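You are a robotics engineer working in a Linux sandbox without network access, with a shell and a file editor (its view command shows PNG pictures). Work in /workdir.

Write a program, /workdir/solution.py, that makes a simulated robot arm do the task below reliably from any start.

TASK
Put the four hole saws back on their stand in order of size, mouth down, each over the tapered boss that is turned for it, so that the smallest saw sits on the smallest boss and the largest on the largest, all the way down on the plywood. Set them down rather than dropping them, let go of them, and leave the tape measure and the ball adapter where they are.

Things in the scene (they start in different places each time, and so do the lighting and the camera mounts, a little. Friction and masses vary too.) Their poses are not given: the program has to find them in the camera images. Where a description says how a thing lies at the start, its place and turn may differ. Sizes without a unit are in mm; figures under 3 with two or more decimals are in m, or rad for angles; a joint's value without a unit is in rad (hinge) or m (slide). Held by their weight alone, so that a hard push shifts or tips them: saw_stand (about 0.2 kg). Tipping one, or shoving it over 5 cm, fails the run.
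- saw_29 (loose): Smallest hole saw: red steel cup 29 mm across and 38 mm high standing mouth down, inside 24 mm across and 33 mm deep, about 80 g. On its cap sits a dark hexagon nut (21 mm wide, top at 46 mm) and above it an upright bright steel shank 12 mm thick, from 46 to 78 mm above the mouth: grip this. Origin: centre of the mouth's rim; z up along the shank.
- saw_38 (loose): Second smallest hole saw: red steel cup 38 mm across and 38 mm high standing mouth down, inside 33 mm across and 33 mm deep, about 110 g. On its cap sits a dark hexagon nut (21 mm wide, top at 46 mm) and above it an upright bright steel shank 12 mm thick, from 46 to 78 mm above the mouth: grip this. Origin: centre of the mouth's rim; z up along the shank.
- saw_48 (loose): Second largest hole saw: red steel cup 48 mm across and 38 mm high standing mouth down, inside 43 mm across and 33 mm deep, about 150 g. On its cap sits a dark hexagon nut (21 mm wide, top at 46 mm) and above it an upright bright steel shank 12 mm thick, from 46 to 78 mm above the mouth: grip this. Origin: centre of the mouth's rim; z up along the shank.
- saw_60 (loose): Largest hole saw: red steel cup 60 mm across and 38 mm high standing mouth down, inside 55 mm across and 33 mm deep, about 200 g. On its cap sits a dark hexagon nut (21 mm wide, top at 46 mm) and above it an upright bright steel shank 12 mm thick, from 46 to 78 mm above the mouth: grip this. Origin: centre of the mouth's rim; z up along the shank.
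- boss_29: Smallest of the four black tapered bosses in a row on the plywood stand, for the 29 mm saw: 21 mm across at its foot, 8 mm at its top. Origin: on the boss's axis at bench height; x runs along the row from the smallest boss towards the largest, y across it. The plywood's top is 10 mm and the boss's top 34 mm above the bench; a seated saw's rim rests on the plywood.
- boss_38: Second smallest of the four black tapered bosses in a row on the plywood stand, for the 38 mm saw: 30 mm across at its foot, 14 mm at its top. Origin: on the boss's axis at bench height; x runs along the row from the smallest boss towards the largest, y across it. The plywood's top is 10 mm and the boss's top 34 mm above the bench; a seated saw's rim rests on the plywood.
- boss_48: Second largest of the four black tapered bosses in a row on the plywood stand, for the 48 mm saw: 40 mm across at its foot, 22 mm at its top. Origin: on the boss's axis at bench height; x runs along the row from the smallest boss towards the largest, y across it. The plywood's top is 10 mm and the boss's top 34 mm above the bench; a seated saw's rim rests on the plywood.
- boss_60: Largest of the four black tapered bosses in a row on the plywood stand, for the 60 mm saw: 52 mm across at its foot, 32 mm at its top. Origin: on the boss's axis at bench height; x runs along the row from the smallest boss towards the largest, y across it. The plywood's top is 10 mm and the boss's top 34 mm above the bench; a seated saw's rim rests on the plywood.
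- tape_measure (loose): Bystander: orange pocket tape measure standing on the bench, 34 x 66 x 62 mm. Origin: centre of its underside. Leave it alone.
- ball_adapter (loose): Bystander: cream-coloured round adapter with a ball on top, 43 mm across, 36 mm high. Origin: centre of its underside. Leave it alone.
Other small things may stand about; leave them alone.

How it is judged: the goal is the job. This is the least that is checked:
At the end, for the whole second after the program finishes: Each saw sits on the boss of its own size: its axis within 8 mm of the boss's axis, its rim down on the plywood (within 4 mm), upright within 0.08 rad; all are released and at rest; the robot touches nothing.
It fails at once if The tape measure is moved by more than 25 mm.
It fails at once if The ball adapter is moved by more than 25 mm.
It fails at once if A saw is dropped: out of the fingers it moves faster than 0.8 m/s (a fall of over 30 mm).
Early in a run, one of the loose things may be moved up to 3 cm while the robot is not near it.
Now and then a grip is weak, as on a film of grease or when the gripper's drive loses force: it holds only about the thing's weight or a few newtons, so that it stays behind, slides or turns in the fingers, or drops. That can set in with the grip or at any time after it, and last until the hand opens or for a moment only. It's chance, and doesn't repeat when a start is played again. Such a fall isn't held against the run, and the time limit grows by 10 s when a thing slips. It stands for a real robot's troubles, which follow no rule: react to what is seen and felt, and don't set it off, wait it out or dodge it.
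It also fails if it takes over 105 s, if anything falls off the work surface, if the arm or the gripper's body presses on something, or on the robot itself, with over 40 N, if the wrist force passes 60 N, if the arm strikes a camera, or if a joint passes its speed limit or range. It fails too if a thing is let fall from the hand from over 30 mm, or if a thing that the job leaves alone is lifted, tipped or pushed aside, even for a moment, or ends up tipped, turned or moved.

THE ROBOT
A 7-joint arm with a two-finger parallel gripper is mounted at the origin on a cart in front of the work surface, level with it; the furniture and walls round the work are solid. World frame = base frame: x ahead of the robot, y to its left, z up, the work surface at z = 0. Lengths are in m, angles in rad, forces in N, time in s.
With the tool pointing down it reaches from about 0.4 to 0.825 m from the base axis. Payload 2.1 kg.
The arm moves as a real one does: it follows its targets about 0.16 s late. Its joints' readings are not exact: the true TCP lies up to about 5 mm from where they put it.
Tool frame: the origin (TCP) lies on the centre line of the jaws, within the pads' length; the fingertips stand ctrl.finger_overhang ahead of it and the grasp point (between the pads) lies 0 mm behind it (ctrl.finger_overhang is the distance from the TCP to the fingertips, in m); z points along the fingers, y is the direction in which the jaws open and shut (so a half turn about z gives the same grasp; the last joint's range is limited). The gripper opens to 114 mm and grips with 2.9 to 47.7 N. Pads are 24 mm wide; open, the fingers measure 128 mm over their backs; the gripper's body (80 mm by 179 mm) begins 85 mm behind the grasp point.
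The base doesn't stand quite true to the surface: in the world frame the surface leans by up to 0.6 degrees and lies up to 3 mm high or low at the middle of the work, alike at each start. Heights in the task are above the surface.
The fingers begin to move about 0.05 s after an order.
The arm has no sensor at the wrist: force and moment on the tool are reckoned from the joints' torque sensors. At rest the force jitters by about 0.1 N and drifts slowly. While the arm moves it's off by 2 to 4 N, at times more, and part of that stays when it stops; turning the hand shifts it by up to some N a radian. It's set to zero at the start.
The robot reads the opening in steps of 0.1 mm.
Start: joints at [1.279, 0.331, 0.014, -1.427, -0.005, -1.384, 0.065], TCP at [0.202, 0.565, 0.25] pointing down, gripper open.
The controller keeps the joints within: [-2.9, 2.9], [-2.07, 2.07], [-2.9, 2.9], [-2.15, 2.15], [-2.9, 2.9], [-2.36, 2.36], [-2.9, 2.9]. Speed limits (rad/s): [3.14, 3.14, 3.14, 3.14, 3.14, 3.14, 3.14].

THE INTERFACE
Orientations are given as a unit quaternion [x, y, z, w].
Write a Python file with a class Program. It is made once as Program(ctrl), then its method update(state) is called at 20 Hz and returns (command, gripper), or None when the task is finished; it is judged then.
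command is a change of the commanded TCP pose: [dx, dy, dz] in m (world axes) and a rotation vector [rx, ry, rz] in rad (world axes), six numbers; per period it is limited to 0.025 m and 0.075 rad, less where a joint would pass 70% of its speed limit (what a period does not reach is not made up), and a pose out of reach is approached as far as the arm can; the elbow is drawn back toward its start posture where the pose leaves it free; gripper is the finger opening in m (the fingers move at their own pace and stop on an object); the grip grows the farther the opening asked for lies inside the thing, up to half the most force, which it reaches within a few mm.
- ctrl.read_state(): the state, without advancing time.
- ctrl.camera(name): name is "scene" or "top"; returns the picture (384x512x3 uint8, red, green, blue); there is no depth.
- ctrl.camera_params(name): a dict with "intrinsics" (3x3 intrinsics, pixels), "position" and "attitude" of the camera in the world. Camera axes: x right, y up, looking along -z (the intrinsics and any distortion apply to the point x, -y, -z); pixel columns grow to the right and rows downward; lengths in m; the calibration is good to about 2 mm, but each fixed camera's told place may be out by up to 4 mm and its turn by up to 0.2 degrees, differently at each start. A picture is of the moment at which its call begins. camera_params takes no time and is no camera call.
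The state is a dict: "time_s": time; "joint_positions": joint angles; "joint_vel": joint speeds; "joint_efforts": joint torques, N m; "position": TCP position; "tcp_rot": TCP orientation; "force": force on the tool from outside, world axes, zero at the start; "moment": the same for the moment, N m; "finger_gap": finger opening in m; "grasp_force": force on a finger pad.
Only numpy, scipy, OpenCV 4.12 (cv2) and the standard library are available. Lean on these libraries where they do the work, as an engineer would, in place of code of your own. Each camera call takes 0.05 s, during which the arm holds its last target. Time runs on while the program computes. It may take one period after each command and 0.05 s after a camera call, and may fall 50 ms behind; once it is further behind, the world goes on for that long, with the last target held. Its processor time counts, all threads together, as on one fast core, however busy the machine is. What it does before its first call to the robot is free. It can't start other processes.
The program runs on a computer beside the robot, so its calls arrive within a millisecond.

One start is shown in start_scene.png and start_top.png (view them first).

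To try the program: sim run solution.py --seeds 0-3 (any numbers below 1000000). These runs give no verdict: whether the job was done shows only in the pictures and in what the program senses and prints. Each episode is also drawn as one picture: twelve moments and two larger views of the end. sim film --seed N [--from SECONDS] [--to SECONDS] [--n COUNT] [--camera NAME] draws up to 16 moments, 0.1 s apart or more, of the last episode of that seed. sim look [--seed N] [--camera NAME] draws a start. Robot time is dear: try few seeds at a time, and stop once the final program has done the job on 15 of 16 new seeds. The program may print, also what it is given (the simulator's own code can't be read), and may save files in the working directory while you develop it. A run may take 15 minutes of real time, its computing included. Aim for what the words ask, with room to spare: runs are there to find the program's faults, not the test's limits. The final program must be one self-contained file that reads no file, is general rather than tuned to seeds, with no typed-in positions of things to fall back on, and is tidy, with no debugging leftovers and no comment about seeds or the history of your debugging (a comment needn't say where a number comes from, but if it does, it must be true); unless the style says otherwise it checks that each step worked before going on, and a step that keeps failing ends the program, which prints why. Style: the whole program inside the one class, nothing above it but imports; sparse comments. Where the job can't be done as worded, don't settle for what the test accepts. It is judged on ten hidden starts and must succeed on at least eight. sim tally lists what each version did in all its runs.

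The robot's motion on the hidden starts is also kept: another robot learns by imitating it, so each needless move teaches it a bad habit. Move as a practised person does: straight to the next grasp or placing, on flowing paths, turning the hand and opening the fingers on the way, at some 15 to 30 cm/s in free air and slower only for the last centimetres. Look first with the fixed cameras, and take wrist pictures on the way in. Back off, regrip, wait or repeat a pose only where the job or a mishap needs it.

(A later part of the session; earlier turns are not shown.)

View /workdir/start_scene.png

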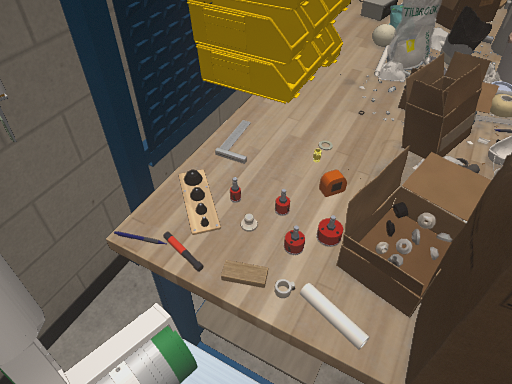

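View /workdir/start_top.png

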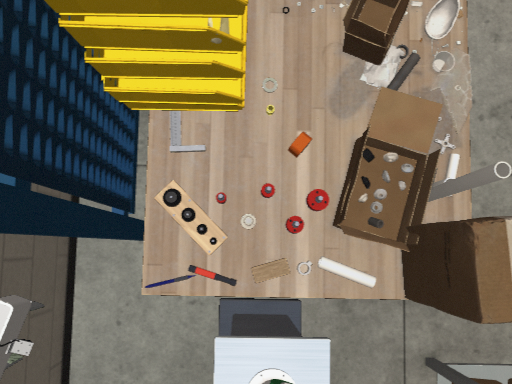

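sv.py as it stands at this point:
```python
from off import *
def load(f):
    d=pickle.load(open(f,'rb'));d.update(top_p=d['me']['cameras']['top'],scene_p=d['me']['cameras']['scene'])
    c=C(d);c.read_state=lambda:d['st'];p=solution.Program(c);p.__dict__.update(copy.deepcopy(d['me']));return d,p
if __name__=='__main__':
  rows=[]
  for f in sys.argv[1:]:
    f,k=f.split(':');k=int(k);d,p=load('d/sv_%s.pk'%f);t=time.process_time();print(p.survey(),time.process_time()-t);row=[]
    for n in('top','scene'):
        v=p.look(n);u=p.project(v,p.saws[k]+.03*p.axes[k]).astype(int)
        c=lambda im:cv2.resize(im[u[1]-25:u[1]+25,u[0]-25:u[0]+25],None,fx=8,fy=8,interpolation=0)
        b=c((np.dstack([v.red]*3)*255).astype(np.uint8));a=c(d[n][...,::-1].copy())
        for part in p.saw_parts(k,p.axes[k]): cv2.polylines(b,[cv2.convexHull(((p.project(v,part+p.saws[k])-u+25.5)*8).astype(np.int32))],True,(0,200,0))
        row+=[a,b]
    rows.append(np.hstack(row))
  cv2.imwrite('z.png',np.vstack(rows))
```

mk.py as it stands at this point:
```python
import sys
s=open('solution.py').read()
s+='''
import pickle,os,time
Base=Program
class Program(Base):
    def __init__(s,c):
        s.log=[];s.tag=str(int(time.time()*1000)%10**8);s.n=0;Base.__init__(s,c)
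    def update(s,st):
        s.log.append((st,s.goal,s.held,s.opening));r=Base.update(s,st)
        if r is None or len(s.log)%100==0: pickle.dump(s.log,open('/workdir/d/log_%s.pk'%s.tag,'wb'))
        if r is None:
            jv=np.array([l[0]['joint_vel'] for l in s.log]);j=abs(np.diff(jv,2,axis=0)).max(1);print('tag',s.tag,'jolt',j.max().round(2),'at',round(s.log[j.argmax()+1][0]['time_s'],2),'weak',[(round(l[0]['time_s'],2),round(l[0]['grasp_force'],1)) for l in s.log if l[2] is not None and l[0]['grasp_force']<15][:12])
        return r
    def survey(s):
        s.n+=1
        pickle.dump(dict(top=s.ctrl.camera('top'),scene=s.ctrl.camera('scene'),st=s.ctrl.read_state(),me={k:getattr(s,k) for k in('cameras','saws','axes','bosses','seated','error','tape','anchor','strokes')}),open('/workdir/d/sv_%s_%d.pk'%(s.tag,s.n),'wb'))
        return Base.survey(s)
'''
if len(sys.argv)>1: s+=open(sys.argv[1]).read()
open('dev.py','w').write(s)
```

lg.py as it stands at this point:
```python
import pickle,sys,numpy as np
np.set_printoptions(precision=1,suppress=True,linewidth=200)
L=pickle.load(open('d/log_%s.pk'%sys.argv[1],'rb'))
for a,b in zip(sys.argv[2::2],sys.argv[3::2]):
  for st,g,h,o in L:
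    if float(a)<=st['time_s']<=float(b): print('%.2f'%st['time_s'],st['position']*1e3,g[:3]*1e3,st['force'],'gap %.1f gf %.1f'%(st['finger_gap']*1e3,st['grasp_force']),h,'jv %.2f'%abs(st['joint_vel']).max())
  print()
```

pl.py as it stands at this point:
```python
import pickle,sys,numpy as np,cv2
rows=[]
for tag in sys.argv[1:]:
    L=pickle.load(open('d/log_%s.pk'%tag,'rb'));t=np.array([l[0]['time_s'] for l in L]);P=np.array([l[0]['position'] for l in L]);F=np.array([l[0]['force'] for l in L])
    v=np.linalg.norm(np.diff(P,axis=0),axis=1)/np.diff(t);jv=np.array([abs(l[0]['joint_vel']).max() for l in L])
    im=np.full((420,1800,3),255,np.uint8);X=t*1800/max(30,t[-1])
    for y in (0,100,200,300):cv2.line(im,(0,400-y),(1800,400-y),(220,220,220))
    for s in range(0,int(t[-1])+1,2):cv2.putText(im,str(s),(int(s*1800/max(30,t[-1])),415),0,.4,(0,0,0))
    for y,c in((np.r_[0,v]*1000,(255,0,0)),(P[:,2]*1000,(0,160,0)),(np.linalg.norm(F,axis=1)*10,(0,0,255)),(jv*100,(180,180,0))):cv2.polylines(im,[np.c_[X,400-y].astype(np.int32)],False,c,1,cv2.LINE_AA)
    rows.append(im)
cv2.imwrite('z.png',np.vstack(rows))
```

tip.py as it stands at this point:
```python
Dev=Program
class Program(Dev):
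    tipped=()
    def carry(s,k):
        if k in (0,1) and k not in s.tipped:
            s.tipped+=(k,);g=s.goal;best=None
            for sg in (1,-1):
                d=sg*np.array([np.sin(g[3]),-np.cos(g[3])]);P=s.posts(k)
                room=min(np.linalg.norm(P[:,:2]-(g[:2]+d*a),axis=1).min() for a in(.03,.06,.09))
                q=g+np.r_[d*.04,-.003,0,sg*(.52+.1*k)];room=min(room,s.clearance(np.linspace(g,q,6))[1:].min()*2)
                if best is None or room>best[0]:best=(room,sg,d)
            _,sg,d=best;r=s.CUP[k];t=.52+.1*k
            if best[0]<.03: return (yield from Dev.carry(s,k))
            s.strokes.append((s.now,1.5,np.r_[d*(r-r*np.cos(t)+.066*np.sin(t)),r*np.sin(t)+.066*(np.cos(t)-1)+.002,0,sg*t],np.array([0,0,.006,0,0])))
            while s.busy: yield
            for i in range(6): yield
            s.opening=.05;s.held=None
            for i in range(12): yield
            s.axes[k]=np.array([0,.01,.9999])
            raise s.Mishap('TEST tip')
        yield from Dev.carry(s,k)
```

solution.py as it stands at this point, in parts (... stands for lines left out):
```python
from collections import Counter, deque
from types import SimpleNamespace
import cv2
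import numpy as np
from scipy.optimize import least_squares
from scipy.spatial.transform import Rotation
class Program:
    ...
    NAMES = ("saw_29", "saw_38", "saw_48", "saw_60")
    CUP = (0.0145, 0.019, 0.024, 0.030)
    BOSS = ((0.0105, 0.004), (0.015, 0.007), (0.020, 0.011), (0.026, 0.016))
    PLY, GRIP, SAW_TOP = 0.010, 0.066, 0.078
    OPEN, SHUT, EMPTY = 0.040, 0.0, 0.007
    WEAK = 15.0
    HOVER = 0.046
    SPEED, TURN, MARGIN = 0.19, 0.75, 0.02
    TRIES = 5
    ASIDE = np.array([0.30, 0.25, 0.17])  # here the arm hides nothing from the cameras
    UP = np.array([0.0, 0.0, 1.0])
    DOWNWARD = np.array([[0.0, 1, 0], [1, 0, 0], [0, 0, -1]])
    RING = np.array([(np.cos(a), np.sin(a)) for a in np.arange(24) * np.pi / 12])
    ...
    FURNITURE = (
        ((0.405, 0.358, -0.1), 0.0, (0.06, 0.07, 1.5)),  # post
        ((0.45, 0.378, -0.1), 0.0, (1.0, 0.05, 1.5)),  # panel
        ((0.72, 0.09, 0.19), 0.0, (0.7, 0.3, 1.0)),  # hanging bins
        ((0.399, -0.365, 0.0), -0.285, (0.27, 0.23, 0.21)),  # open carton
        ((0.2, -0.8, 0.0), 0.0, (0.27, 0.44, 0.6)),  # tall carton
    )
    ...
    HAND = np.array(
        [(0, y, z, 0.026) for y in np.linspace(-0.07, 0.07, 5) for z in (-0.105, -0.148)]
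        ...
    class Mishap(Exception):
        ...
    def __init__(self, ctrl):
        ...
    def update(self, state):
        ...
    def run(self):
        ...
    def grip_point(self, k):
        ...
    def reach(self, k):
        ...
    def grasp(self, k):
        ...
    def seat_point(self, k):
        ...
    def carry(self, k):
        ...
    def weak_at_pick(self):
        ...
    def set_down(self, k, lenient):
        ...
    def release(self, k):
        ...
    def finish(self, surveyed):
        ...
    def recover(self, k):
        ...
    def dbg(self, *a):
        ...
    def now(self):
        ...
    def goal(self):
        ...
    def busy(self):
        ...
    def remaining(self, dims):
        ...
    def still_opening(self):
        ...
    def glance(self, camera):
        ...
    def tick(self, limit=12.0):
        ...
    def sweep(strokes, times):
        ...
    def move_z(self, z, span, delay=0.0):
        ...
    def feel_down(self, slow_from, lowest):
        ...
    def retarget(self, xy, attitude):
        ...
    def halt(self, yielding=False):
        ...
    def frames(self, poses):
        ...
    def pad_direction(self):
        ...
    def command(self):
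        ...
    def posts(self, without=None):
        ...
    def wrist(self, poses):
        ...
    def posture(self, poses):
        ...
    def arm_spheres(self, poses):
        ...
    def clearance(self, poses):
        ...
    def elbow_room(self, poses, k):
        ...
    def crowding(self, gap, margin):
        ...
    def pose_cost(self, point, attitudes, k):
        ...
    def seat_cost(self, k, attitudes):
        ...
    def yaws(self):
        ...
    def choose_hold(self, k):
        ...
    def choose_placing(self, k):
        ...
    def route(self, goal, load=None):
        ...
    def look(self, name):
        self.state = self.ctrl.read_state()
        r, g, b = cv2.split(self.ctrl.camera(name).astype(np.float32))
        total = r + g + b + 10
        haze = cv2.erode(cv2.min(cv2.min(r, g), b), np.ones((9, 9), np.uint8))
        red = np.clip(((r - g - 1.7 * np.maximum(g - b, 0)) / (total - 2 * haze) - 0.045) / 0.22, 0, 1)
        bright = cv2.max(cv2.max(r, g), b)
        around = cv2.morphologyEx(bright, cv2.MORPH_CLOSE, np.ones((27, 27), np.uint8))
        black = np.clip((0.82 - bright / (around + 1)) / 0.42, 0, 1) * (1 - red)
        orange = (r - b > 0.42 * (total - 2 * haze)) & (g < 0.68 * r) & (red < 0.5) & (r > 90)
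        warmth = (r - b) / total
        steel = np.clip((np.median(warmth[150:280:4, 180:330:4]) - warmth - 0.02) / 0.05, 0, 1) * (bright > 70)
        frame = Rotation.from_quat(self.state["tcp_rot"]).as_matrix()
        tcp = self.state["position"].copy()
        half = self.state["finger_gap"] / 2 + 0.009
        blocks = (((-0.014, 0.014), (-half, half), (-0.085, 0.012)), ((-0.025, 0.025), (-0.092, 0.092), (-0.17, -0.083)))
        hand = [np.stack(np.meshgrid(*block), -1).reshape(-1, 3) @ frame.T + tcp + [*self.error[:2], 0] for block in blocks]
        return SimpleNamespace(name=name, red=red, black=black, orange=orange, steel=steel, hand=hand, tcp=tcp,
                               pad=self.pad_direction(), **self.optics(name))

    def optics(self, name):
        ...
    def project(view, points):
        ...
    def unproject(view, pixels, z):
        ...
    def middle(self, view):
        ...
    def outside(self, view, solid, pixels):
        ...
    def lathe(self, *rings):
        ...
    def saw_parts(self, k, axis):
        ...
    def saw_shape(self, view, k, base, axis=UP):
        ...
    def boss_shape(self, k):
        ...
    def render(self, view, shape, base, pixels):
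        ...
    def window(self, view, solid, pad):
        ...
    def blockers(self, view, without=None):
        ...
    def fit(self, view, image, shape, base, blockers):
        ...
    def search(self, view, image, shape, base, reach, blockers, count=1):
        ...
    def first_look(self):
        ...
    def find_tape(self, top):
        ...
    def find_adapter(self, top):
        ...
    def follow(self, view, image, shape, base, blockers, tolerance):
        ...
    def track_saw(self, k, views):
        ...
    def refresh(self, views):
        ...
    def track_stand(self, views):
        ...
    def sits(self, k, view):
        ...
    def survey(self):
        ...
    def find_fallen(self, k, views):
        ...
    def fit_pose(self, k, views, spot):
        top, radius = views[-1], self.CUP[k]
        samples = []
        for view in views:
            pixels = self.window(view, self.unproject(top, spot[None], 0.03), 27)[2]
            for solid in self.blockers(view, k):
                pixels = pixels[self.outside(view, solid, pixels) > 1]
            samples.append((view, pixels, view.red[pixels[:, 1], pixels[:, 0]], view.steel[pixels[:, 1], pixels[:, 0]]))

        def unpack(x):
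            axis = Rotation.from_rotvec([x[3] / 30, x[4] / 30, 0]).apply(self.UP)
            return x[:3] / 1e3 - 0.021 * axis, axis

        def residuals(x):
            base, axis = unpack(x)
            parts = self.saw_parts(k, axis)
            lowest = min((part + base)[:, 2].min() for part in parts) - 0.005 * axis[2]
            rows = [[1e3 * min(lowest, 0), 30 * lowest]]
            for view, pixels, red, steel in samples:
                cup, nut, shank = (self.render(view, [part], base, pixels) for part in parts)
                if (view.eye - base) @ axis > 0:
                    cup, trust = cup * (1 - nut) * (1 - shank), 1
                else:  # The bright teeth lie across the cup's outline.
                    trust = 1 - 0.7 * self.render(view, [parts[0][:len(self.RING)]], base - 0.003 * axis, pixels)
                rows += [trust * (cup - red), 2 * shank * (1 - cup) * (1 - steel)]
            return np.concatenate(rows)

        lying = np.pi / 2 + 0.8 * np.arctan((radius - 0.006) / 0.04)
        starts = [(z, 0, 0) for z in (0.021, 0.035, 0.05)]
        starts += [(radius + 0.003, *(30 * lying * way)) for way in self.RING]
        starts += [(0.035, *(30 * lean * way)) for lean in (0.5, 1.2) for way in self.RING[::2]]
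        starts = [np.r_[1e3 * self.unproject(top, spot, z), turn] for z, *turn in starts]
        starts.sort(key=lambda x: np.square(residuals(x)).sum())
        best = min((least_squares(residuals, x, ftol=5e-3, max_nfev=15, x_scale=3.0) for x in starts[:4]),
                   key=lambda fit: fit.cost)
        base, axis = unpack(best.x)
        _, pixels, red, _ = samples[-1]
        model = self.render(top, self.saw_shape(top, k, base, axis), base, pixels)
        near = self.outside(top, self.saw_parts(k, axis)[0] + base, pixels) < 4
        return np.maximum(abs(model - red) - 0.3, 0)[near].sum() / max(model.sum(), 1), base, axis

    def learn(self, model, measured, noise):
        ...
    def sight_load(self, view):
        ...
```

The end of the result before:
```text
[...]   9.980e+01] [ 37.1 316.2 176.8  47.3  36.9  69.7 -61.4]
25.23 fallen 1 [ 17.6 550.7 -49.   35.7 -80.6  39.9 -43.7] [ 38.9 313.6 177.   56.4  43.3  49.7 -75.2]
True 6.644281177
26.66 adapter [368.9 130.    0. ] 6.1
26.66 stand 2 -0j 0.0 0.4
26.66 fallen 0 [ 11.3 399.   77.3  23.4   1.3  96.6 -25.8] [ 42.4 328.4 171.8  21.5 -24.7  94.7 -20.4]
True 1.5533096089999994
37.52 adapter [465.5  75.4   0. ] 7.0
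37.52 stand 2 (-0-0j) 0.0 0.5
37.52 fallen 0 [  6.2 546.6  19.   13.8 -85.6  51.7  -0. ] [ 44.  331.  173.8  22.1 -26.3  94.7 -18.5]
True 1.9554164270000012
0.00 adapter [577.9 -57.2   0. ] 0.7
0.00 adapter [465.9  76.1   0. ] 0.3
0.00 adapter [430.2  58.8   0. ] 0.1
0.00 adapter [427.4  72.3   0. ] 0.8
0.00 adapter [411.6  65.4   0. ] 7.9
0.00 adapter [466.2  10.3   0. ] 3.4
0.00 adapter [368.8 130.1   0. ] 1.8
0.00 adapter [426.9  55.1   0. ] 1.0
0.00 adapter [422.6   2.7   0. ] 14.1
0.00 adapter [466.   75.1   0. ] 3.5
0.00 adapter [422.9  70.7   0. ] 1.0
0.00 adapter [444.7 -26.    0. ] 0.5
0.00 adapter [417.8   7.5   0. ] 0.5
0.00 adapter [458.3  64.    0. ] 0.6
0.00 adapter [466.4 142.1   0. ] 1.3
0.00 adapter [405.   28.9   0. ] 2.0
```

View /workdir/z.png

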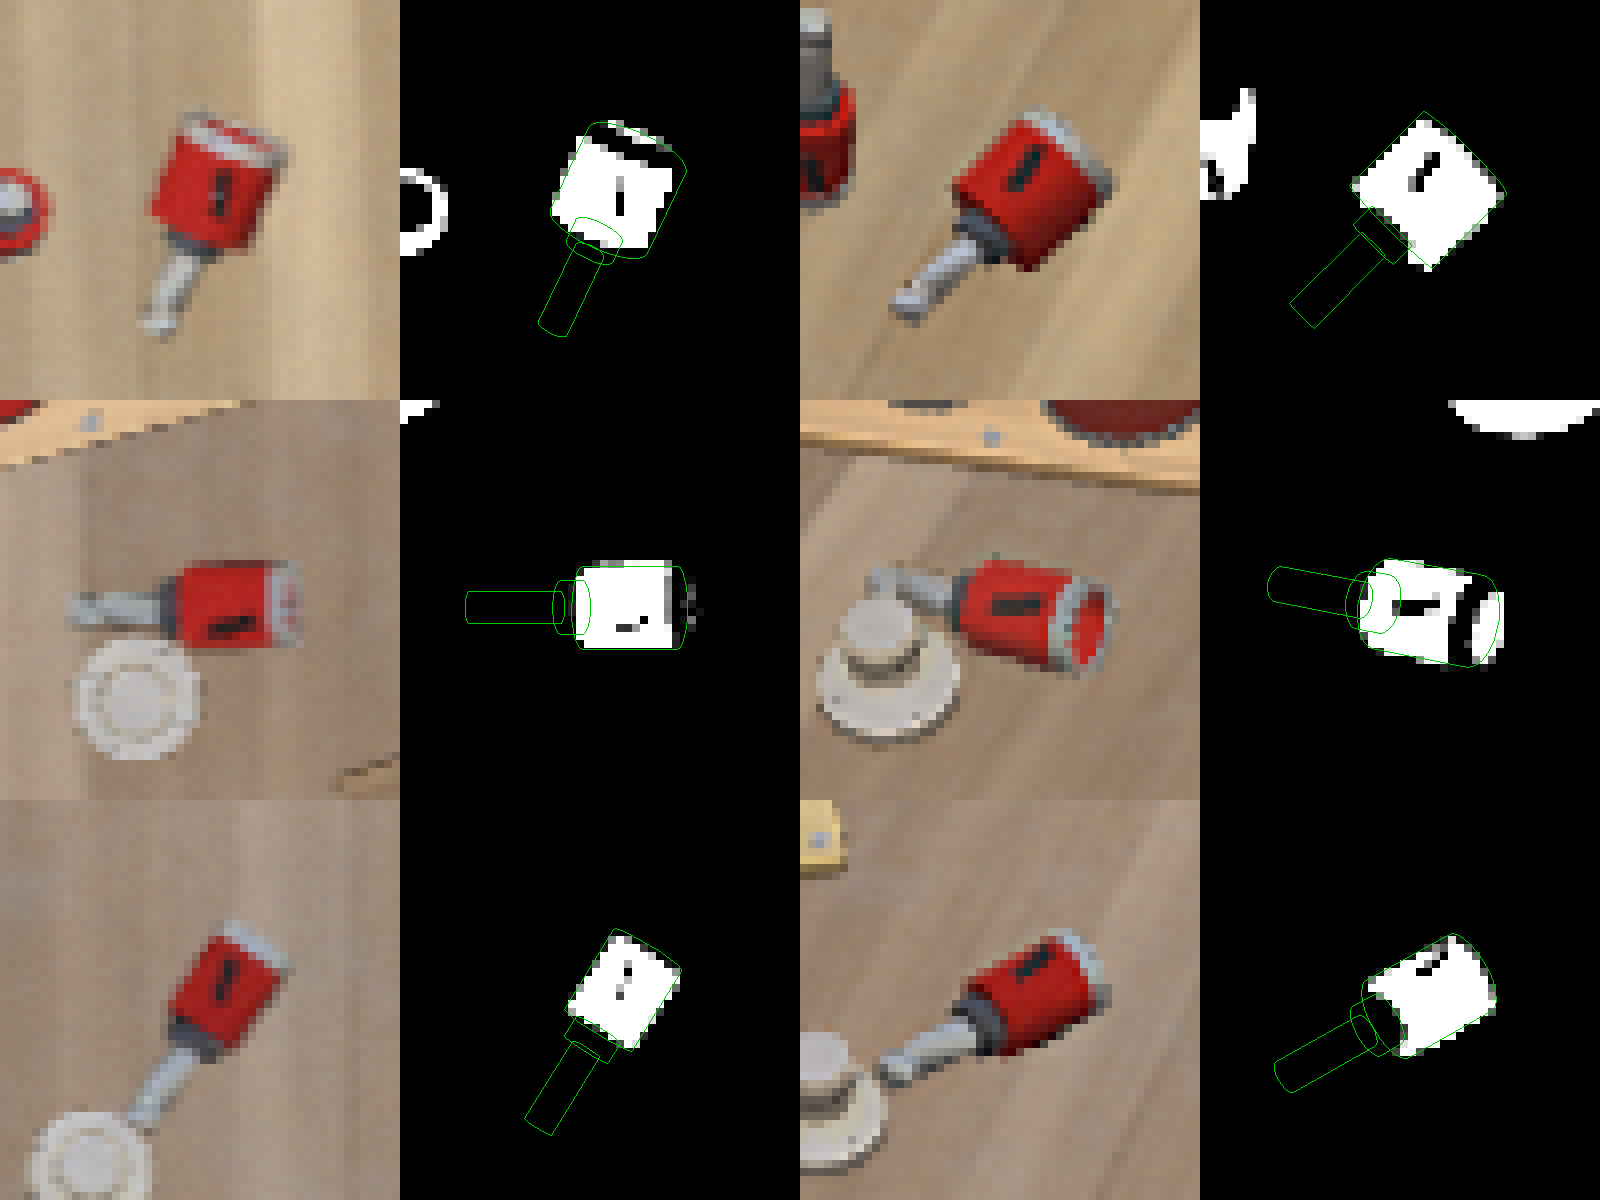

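```bash
cd /workdir; python3 - <<'E'
exec(open('ed.py').read())
rep("            lowest = min((part + base)[:, 2].min() for part in parts) - 0.005 * axis[2]\n            rows = [[1e3 * min(lowest, 0), 30 * lowest]]",
"            teeth = parts[0][:len(self.RING)] - 0.005 * axis\n            lowest = np.vstack([*parts, teeth])[:, 2].min() + base[2]\n            rows = [[4e3 * min(lowest, 0), 30 * lowest]]")
rep("self.render(view, [parts[0][:len(self.RING)]], base - 0.003 * axis, pixels)","self.render(view, [teeth], base + 0.002 * axis, pixels)")
rep("starts[:4]","starts[:3]")
rep("np.median(warmth[150:280:4, 180:330:4])","np.median(warmth[128:-128:4, 170:-170:4])")
save()
t=open('tip.py').read().replace("if best[0]<.03:","if best[0]<.045 or not s.posture((g+np.r_[d*.04,0,0,sg*t])[None])[2][0]:").replace("P=s.posts(k)","s.find_adapter(s.v0);P=s.posts(k)").replace("    tipped=()","    tipped=()\n    def first_look(s):\n        s.v0=s.look('top');Dev.first_look(s)")
open('tip.py','w').write(t)
E
OMP_NUM_THREADS=1 python3 sv.py 16271556_1:1 16271557_1:0 16271548_2:0 | grep -v -e survey -e track; python3 mk.py tip.py; sim run dev.py --seeds 3,5,10,11 > o.txt;  grep -v -e first -e "stand " -e track -e survey -e adapter o.txt | awk '/^seed/{p=0;print} /peaks|tag| s, /{if(!p)print} /TEST/{p=1} p'
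```

```text
25.23 adapter [427.4  72.3   0. ] 0.9
25.23 stand 3 (-0.2-0.3j) -0.0 0.7
25.23 fallen 0 [ 20.9 552.9 -47.   31.8 -86.5  36.7 -34.3] [ 3.500e+00  5.288e+02  3.290e+01  9.000e-01 -3.900e+00  5.000e-01
  9.990e+01] [ 43.2 328.6 173.7  27.2 -22.8  93.2 -28.1]
25.23 fallen 1 [ 17.  551.9 -48.5  33.2 -84.7  38.9 -36.2] [ 39.3 312.1 175.2  57.8  48.   53.9 -69.3]
True 4.599424250999999
26.66 adapter [368.9 130.    0. ] 5.9
26.66 stand 2 -0j 0.0 0.4
26.66 fallen 0 [ 10.8 398.9  76.9  22.2   1.2  97.6 -21.8] [ 42.1 328.4 171.9  21.4 -24.5  94.8 -20.5]
True 1.6460048469999995
37.52 adapter [465.5  75.4   0. ] 7.0
37.52 stand 2 (-0-0j) 0.0 0.5
37.52 fallen 0 [ 5.900e+00  5.465e+02  1.890e+01  1.400e+01 -8.550e+01  5.180e+01
 -1.000e-01] [ 44.  331.  173.8  22.2 -26.3  94.7 -18.5]
True 1.986056875
seed 3: ran (27.29 s, 0.14 s of it while the program computed)
seed 3: ran (27.29 s, 0.14 s of it while the program computed)
  peaks (forces smoothed over 0.04 s; joint_speed as a share of its limit): {'wrist_N': 11.02, 'joint_speed': 0.46}
    tag 16616214 jolt 0.5 at 5.39 weak []
seed 5: ran (32.79 s, 3.64 s of it while the program computed)
seed 5: ran (32.79 s, 3.64 s of it while the program computed)
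  peaks (forces smoothed over 0.04 s; joint_speed as a share of its limit): {'wrist_N': 9.21, 'joint_speed': 0.43}
    23.7 s, saw_29: TEST tip
    23.7 s, saw_29: TEST tip
    24.28 route gap/bow/height [ 88.9   0.  170. ]
    26.73 fallen 0 [ 13.6 526.1  43.5  28.7 -25.  -92.  -30.3] [ 41.6 329.3 172.3  24.2 -23.8  94.1 -24.2]
    26.73 hold 1009.1 [ -15.2   27.4 -214.3  -80.2]
    26.7 s, saw_29: no hold on it is clear and within reach
    28.02 fallen 0 [ 14.1 526.1  43.5  28.7 -25.1 -92.  -30.2] [ 41.5 329.4 172.2  24.9 -23.5  93.9 -25.2]
    28.02 hold 1009.0 [ -15.2   27.3 -214.3  -80.2]
    28.0 s, saw_29: no hold on it is clear and within reach
    29.29 fallen 0 [ 14.3 526.1  43.4  28.5 -25.1 -92.1 -29.9] [ 41.4 329.8 172.6  24.4 -23.8  94.  -24.5]
    29.29 hold 1008.9 [ -15.2   27.2 -214.3  -80.2]
    29.3 s, saw_29: no hold on it is clear and within reach
    30.56 fallen 0 [ 13.9 526.1  43.5  28.7 -25.  -92.  -30.2] [ 41.6 329.8 172.6  24.4 -23.8  94.  -24.5]
    30.56 hold 1009.1 [ -15.2   27.4 -214.3  -80.2]
    30.6 s, saw_29: no hold on it is clear and within reach
    stopped: saw_29 keeps failing
    tag 16616541 jolt 0.62 at 3.18 weak []
seed 10: ran (25.97 s, 0.12 s of it while the program computed)
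seed 10: ran (25.97 s, 0.12 s of it while the program computed)
  peaks (forces smoothed over 0.04 s; joint_speed as a share of its limit): {'wrist_N': 11.13, 'joint_speed': 0.41}
    tag 16616464 jolt 0.47 at 8.47 weak [(5.08, 15.0)]
seed 11: ran (27.6 s, 0.05 s of it while the program computed)
seed 11: ran (27.6 s, 0.05 s of it while the program computed)
  peaks (forces smoothed over 0.04 s; joint_speed as a share of its limit): {'wrist_N': 13.82, 'joint_speed': 0.33}
    tag 16616589 jolt 0.44 at 3.3 weak []
seed 3 drawn, picture: /workdir/pics/film_37_3.png
seed 5 drawn, picture: /workdir/pics/film_37_5.png
seed 10 drawn, picture: /workdir/pics/film_37_10.png
seed 11 drawn, picture: /workdir/pics/film_37_11.png
```

```bash
cd /workdir; python3 mk.py; sim run dev.py --seeds 100-107 > o.txt; grep -E "^seed.*(ran|stop)|peaks|tag| s, |stopped|all four|unseen|fallen" o.txt; grep -E " down " o.txt | awk '{printf "%s ",$3}'; echo; grep route o.txt | tr -d '[]' | awk '{print $4}' | sort -n | head -5; grep " hold" o.txt | awk '$3>1'
```

```text
seed 100: ran (27.56 s, 0.06 s of it while the program computed)
  peaks (forces smoothed over 0.04 s; joint_speed as a share of its limit): {'wrist_N': 12.14, 'joint_speed': 0.24}
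    4.6 s, saw_60: the hand bumped into something
    10.1 s, saw_48: the grip is weak
    all four saws are seated
    tag 16741022 jolt 0.4 at 14.11 weak [(10.06, 4.7), (10.11, 3.2), (10.16, 3.0), (10.21, 3.0), (10.26, 3.0), (10.31, 3.0)]
seed 101: ran (25.86 s, 0.06 s of it while the program computed)
  peaks (forces smoothed over 0.04 s; joint_speed as a share of its limit): {'wrist_N': 13.35, 'joint_speed': 0.39}
    19.7 s, saw_29: the grip is weak
    22.66 load unseen inf
    all four saws are seated
    tag 16740874 jolt 0.63 at 2.81 weak [(19.71, 6.0), (19.76, 4.7), (19.81, 4.6), (19.86, 4.6), (19.91, 4.6), (19.96, 4.6)]
seed 102: ran (26.62 s, 0.07 s of it while the program computed)
  peaks (forces smoothed over 0.04 s; joint_speed as a share of its limit): {'wrist_N': 12.03, 'joint_speed': 0.27}
    all four saws are seated
    tag 16740882 jolt 0.72 at 19.62 weak []
seed 103: ran (27.55 s, 0.05 s of it while the program computed)
  peaks (forces smoothed over 0.04 s; joint_speed as a share of its limit): {'wrist_N': 12.77, 'joint_speed': 0.32}
    all four saws are seated
    tag 16740740 jolt 0.46 at 9.35 weak []
seed 104: ran (27.22 s, 0.07 s of it while the program computed)
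  peaks (forces smoothed over 0.04 s; joint_speed as a share of its limit): {'wrist_N': 14.25, 'joint_speed': 0.43}
    21.32 load unseen inf
    all four saws are seated
    tag 16830319 jolt 0.57 at 2.92 weak []
seed 105: ran (26.45 s)
  peaks (forces smoothed over 0.04 s; joint_speed as a share of its limit): {'wrist_N': 10.23, 'joint_speed': 0.24}
    13.00 load unseen inf
    18.50 load unseen inf
    23.20 load unseen inf
    all four saws are seated
    tag 16831290 jolt 0.68 at 3.0 weak []
seed 106: ran (28.9 s, 0.15 s of it while the program computed)
  peaks (forces smoothed over 0.04 s; joint_speed as a share of its limit): {'wrist_N': 9.82, 'joint_speed': 0.45}
    all four saws are seated
    tag 16835396 jolt 0.43 at 5.45 weak []
seed 107: ran (26.99 s, 0.19 s of it while the program computed)
  peaks (forces smoothed over 0.04 s; joint_speed as a share of its limit): {'wrist_N': 9.6, 'joint_speed': 0.38}
    all four saws are seated
    tag 16850456 jolt 0.47 at 16.94 weak []
0.5 0.8 0.3 0.5 0.5 0.5 0.2 0.4 0.3 0.7 0.6 0.6 0.8 0.8 1.0 0.3 0.4 0.4 0.6 0.5 0.6 1.3 0.6 0.3 1.3 0.7 0.7 0.6 0.3 0.3 -0.6 0.1 
15.
16.6
17.3
18.4
18.9
    0.05 hold 1.9 [ -42.5  -13.8 -134.1  -13.8]
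    17.14 hold 2.2 [-191.4   13.8 -191.4   13.8]
```

```bash
cd /workdir; sed -n 1,40p o.txt; python3 lg.py 16741022 3.7 5.4; python3 pl.py 16741022 16740882 16830319;  grep -E "sits" o.txt | tr -d '[]' | awk '{d=sqrt($4*$4+$5*$5); if(d>3.2||($6>15&&$6!="inf"))print}'
```

View /workdir/z.png

```text
seed 100: ran (27.56 s, 0.06 s of it while the program computed)
  peaks (forces smoothed over 0.04 s; joint_speed as a share of its limit): {'wrist_N': 12.14, 'joint_speed': 0.24}
  printed:
    0.05 first 3 [488.5 -24.8   0. ] 1.1 [463.1 133.3   0. ]
    0.05 first 2 [481.7 -95.2   0. ] 1.6 [514.6 174.3   0. ]
    0.05 first 1 [607.2  64.1   0. ] 3.5 [557.8 208.6   0. ]
    0.05 first 0 [598.8 -43.7   0. ] 3.5 [593.6 236.9   0. ]
    0.05 shift [5.  6.5 0. ] 8
    0.05 hold 0.0 [-19.5   0.  -19.5   0. ]
    0.16 route gap/bow/height [ 35.1  20.  110. ]
    2.66 track top [ 0. -0.] 1.1
    3.16 track scene [-0.1 -0.1] 4.2
    4.41 grasp 11.3 23.9
    4.46 load [ 6.7 -1. ] 4.3 err [ 6.1 -1.9  0.1  0. ] bias [ 2.6 -1.7  2.4]
    4.46 track top [0. 0.] inf
    4.46 track scene [-2.5 -0.6] 28.0
    4.46 track top [-0.  0.] 3.7
    4.46 track top [-19.5   8.2] 15.7
    4.46 track scene [-19.4   8.1] 3.6
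    4.46 track scene [0.3 0.1] 7.4
    4.46 track scene [0.3 0. ] 9.4
    4.46 track scene [0.1 0.1] 3.0
    4.46 track scene [0.1 0.3] 1.6
    4.46 track top [-0. -0.] 1.9
    4.46 track top [-0.  0.] 1.5
    4.46 track top [0. 0.] 1.4
    4.46 track top [-0.  0.] 1.0
    4.46 stand 7 (0.1+0.1j) -0.0 0.2
    4.51 route gap/bow/height [ 62.4   0.  123.6]
    4.6 s, saw_60: the hand bumped into something
    5.16 route gap/bow/height [ 62.9   0.  123.6]
    6.46 load [2.2 1.4] 2.8 err [ 6.7 -2.   0.6 -1.9] bias [ 2.2 -2.4  5.1]
    6.46 track scene [0. 0.] inf
    6.46 track scene [0. 0.] inf
    6.46 track scene [0. 0.] inf
    6.46 track scene [0.7 0.6] 0.4
    6.46 stand 1 (0.7+0.6j) 0.0 0.0
    7.31 down 0.5 [-1.2  0.2  5.8]
    7.36 track top [-0.  0.] 3.1
    7.36 track top [ 0. -0.] 3.4
3.71 [493.1 -23.3 104.2] [490.9 -21.6  66. ] [-1.2  1.1  2.2] gap 40.0 gf 0.0 None jv 0.19
3.76 [494.7 -23.6  99.6] [490.9 -21.6  66. ] [-0.3  1.   1.8] gap 40.0 gf 0.0 None jv 0.27
3.81 [495.7 -23.8  94.3] [490.9 -21.6  66. ] [0.2 0.8 2.8] gap 40.0 gf 0.0 None jv 0.27
3.86 [496.1 -23.8  88.8] [490.9 -21.6  66. ] [-1.5  1.2  1.6] gap 40.0 gf 0.0 None jv 0.26
3.91 [495.1 -23.5  83.6] [490.9 -21.6  66. ] [-1.3  0.4  2. ] gap 40.0 gf 0.0 None jv 0.20
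3.96 [493.6 -23.1  78.9] [490.9 -21.6  66. ] [0.9 2.5 1.7] gap 40.0 gf 0.0 None jv 0.16
4.01 [491.7 -22.7  75.2] [490.9 -21.6  66. ] [0.1 1.5 0.6] gap 40.0 gf 0.0 None jv 0.11
4.06 [489.7 -22.2  72.4] [490.9 -21.6  66. ] [-0.6  2.2  1.4] gap 40.0 gf 0.0 None jv 0.09
4.11 [489.7 -21.9  70.7] [490.9 -21.6  66. ] [0.5 1.6 2.1] gap 40.0 gf 0.0 None jv 0.09
4.16 [490.  -21.8  69.9] [490.9 -21.6  66. ] [-0.2  0.7  2.6] gap 37.0 gf 0.0 None jv 0.07
4.21 [490.3 -21.7  69.4] [490.9 -21.6  66. ] [-0.1  1.   1.6] gap 31.6 gf 0.0 None jv 0.07
4.26 [490.7 -21.6  68.9] [490.9 -21.6  66. ] [-0.4  0.7  1.8] gap 25.4 gf 0.0 None jv 0.07
4.31 [490.4 -21.3  68.3] [490.9 -21.6  66. ] [-1.6  0.4  2.4] gap 18.8 gf 0.3 None jv 0.07
4.36 [490.8 -21.   67.7] [490.9 -21.6  66. ] [-1.8  0.1  1.3] gap 12.1 gf 0.2 None jv 0.07
4.41 [491.1 -21.   67.6] [490.9 -21.6  66. ] [-2.5 -0.   5.8] gap 11.3 gf 23.9 None jv 0.06
4.56 [491.8 -21.4  67.5] [459.5 138.5 113.6] [-3.1  0.7 14.2] gap 11.3 gf 23.9 3 jv 0.03
4.61 [491.8 -21.4  67.6] [491.8 -21.4  97.5] [-3.3  0.6 11.7] gap 11.3 gf 23.9 3 jv 0.03
4.66 [492.1 -21.5  67.6] [491.8 -21.4  97.5] [-2.3  0.1  8.6] gap 11.3 gf 23.9 3 jv 0.04
4.71 [492.  -21.5  67.7] [491.8 -21.4  97.5] [-1.3 -0.7  2.8] gap 11.3 gf 23.9 3 jv 0.05
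4.76 [491.5 -21.3  68.1] [491.8 -21.4  97.5] [-0.6  0.4 -0.9] gap 11.3 gf 23.8 3 jv 0.06
4.81 [490.6 -21.3  69.9] [491.8 -21.4  97.5] [-0.9  1.5 -0.5] gap 11.3 gf 23.8 3 jv 0.11
4.86 [489.2 -21.6  72.7] [491.8 -21.4  97.5] [-0.7  1.1 -2.1] gap 11.3 gf 23.8 3 jv 0.21
4.91 [487.5 -21.8  77. ] [491.8 -21.4  97.5] [-0.3  0.1 -2.2] gap 11.3 gf 23.8 3 jv 0.32
4.96 [487.9 -22.   81.8] [491.8 -21.4  97.5] [-0.6  0.4 -2.6] gap 11.3 gf 23.8 3 jv 0.16
5.01 [489.7 -22.1  86.9] [491.8 -21.4  97.5] [-1.5  0.8 -1.5] gap 11.3 gf 23.8 3 jv 0.17
5.06 [491.2 -22.   91. ] [491.8 -21.4  97.5] [ 0.1 -0.3 -0.8] gap 11.3 gf 23.8 3 jv 0.13
5.11 [492.3 -22.   93.8] [491.8 -21.4  97.5] [-1.7  0.1 -1.1] gap 11.3 gf 23.8 3 jv 0.07
5.16 [493.  -21.9  95.4] [491.8 -21.4  97.5] [-0.7 -1.  -0.9] gap 11.3 gf 23.8 3 jv 0.07
5.21 [493.2 -21.8  96.2] [459.5 138.5 113.6] [ 0.2  0.3 -2. ] gap 11.3 gf 23.8 3 jv 0.07
5.26 [493.  -21.7  96.8] [459.5 138.5 113.6] [-0.2  0.3 -3. ] gap 11.3 gf 23.8 3 jv 0.06
5.31 [492.5 -21.6  97.7] [459.5 138.5 113.6] [-0.2  0.1 -2.9] gap 11.3 gf 23.8 3 jv 0.08
5.36 [492.1 -21.5  99.4] [459.5 138.5 113.6] [-0.4  1.2 -4.1] gap 11.3 gf 23.8 3 jv 0.10

    6.72 sits 3 2.9 1.4 2.9
```

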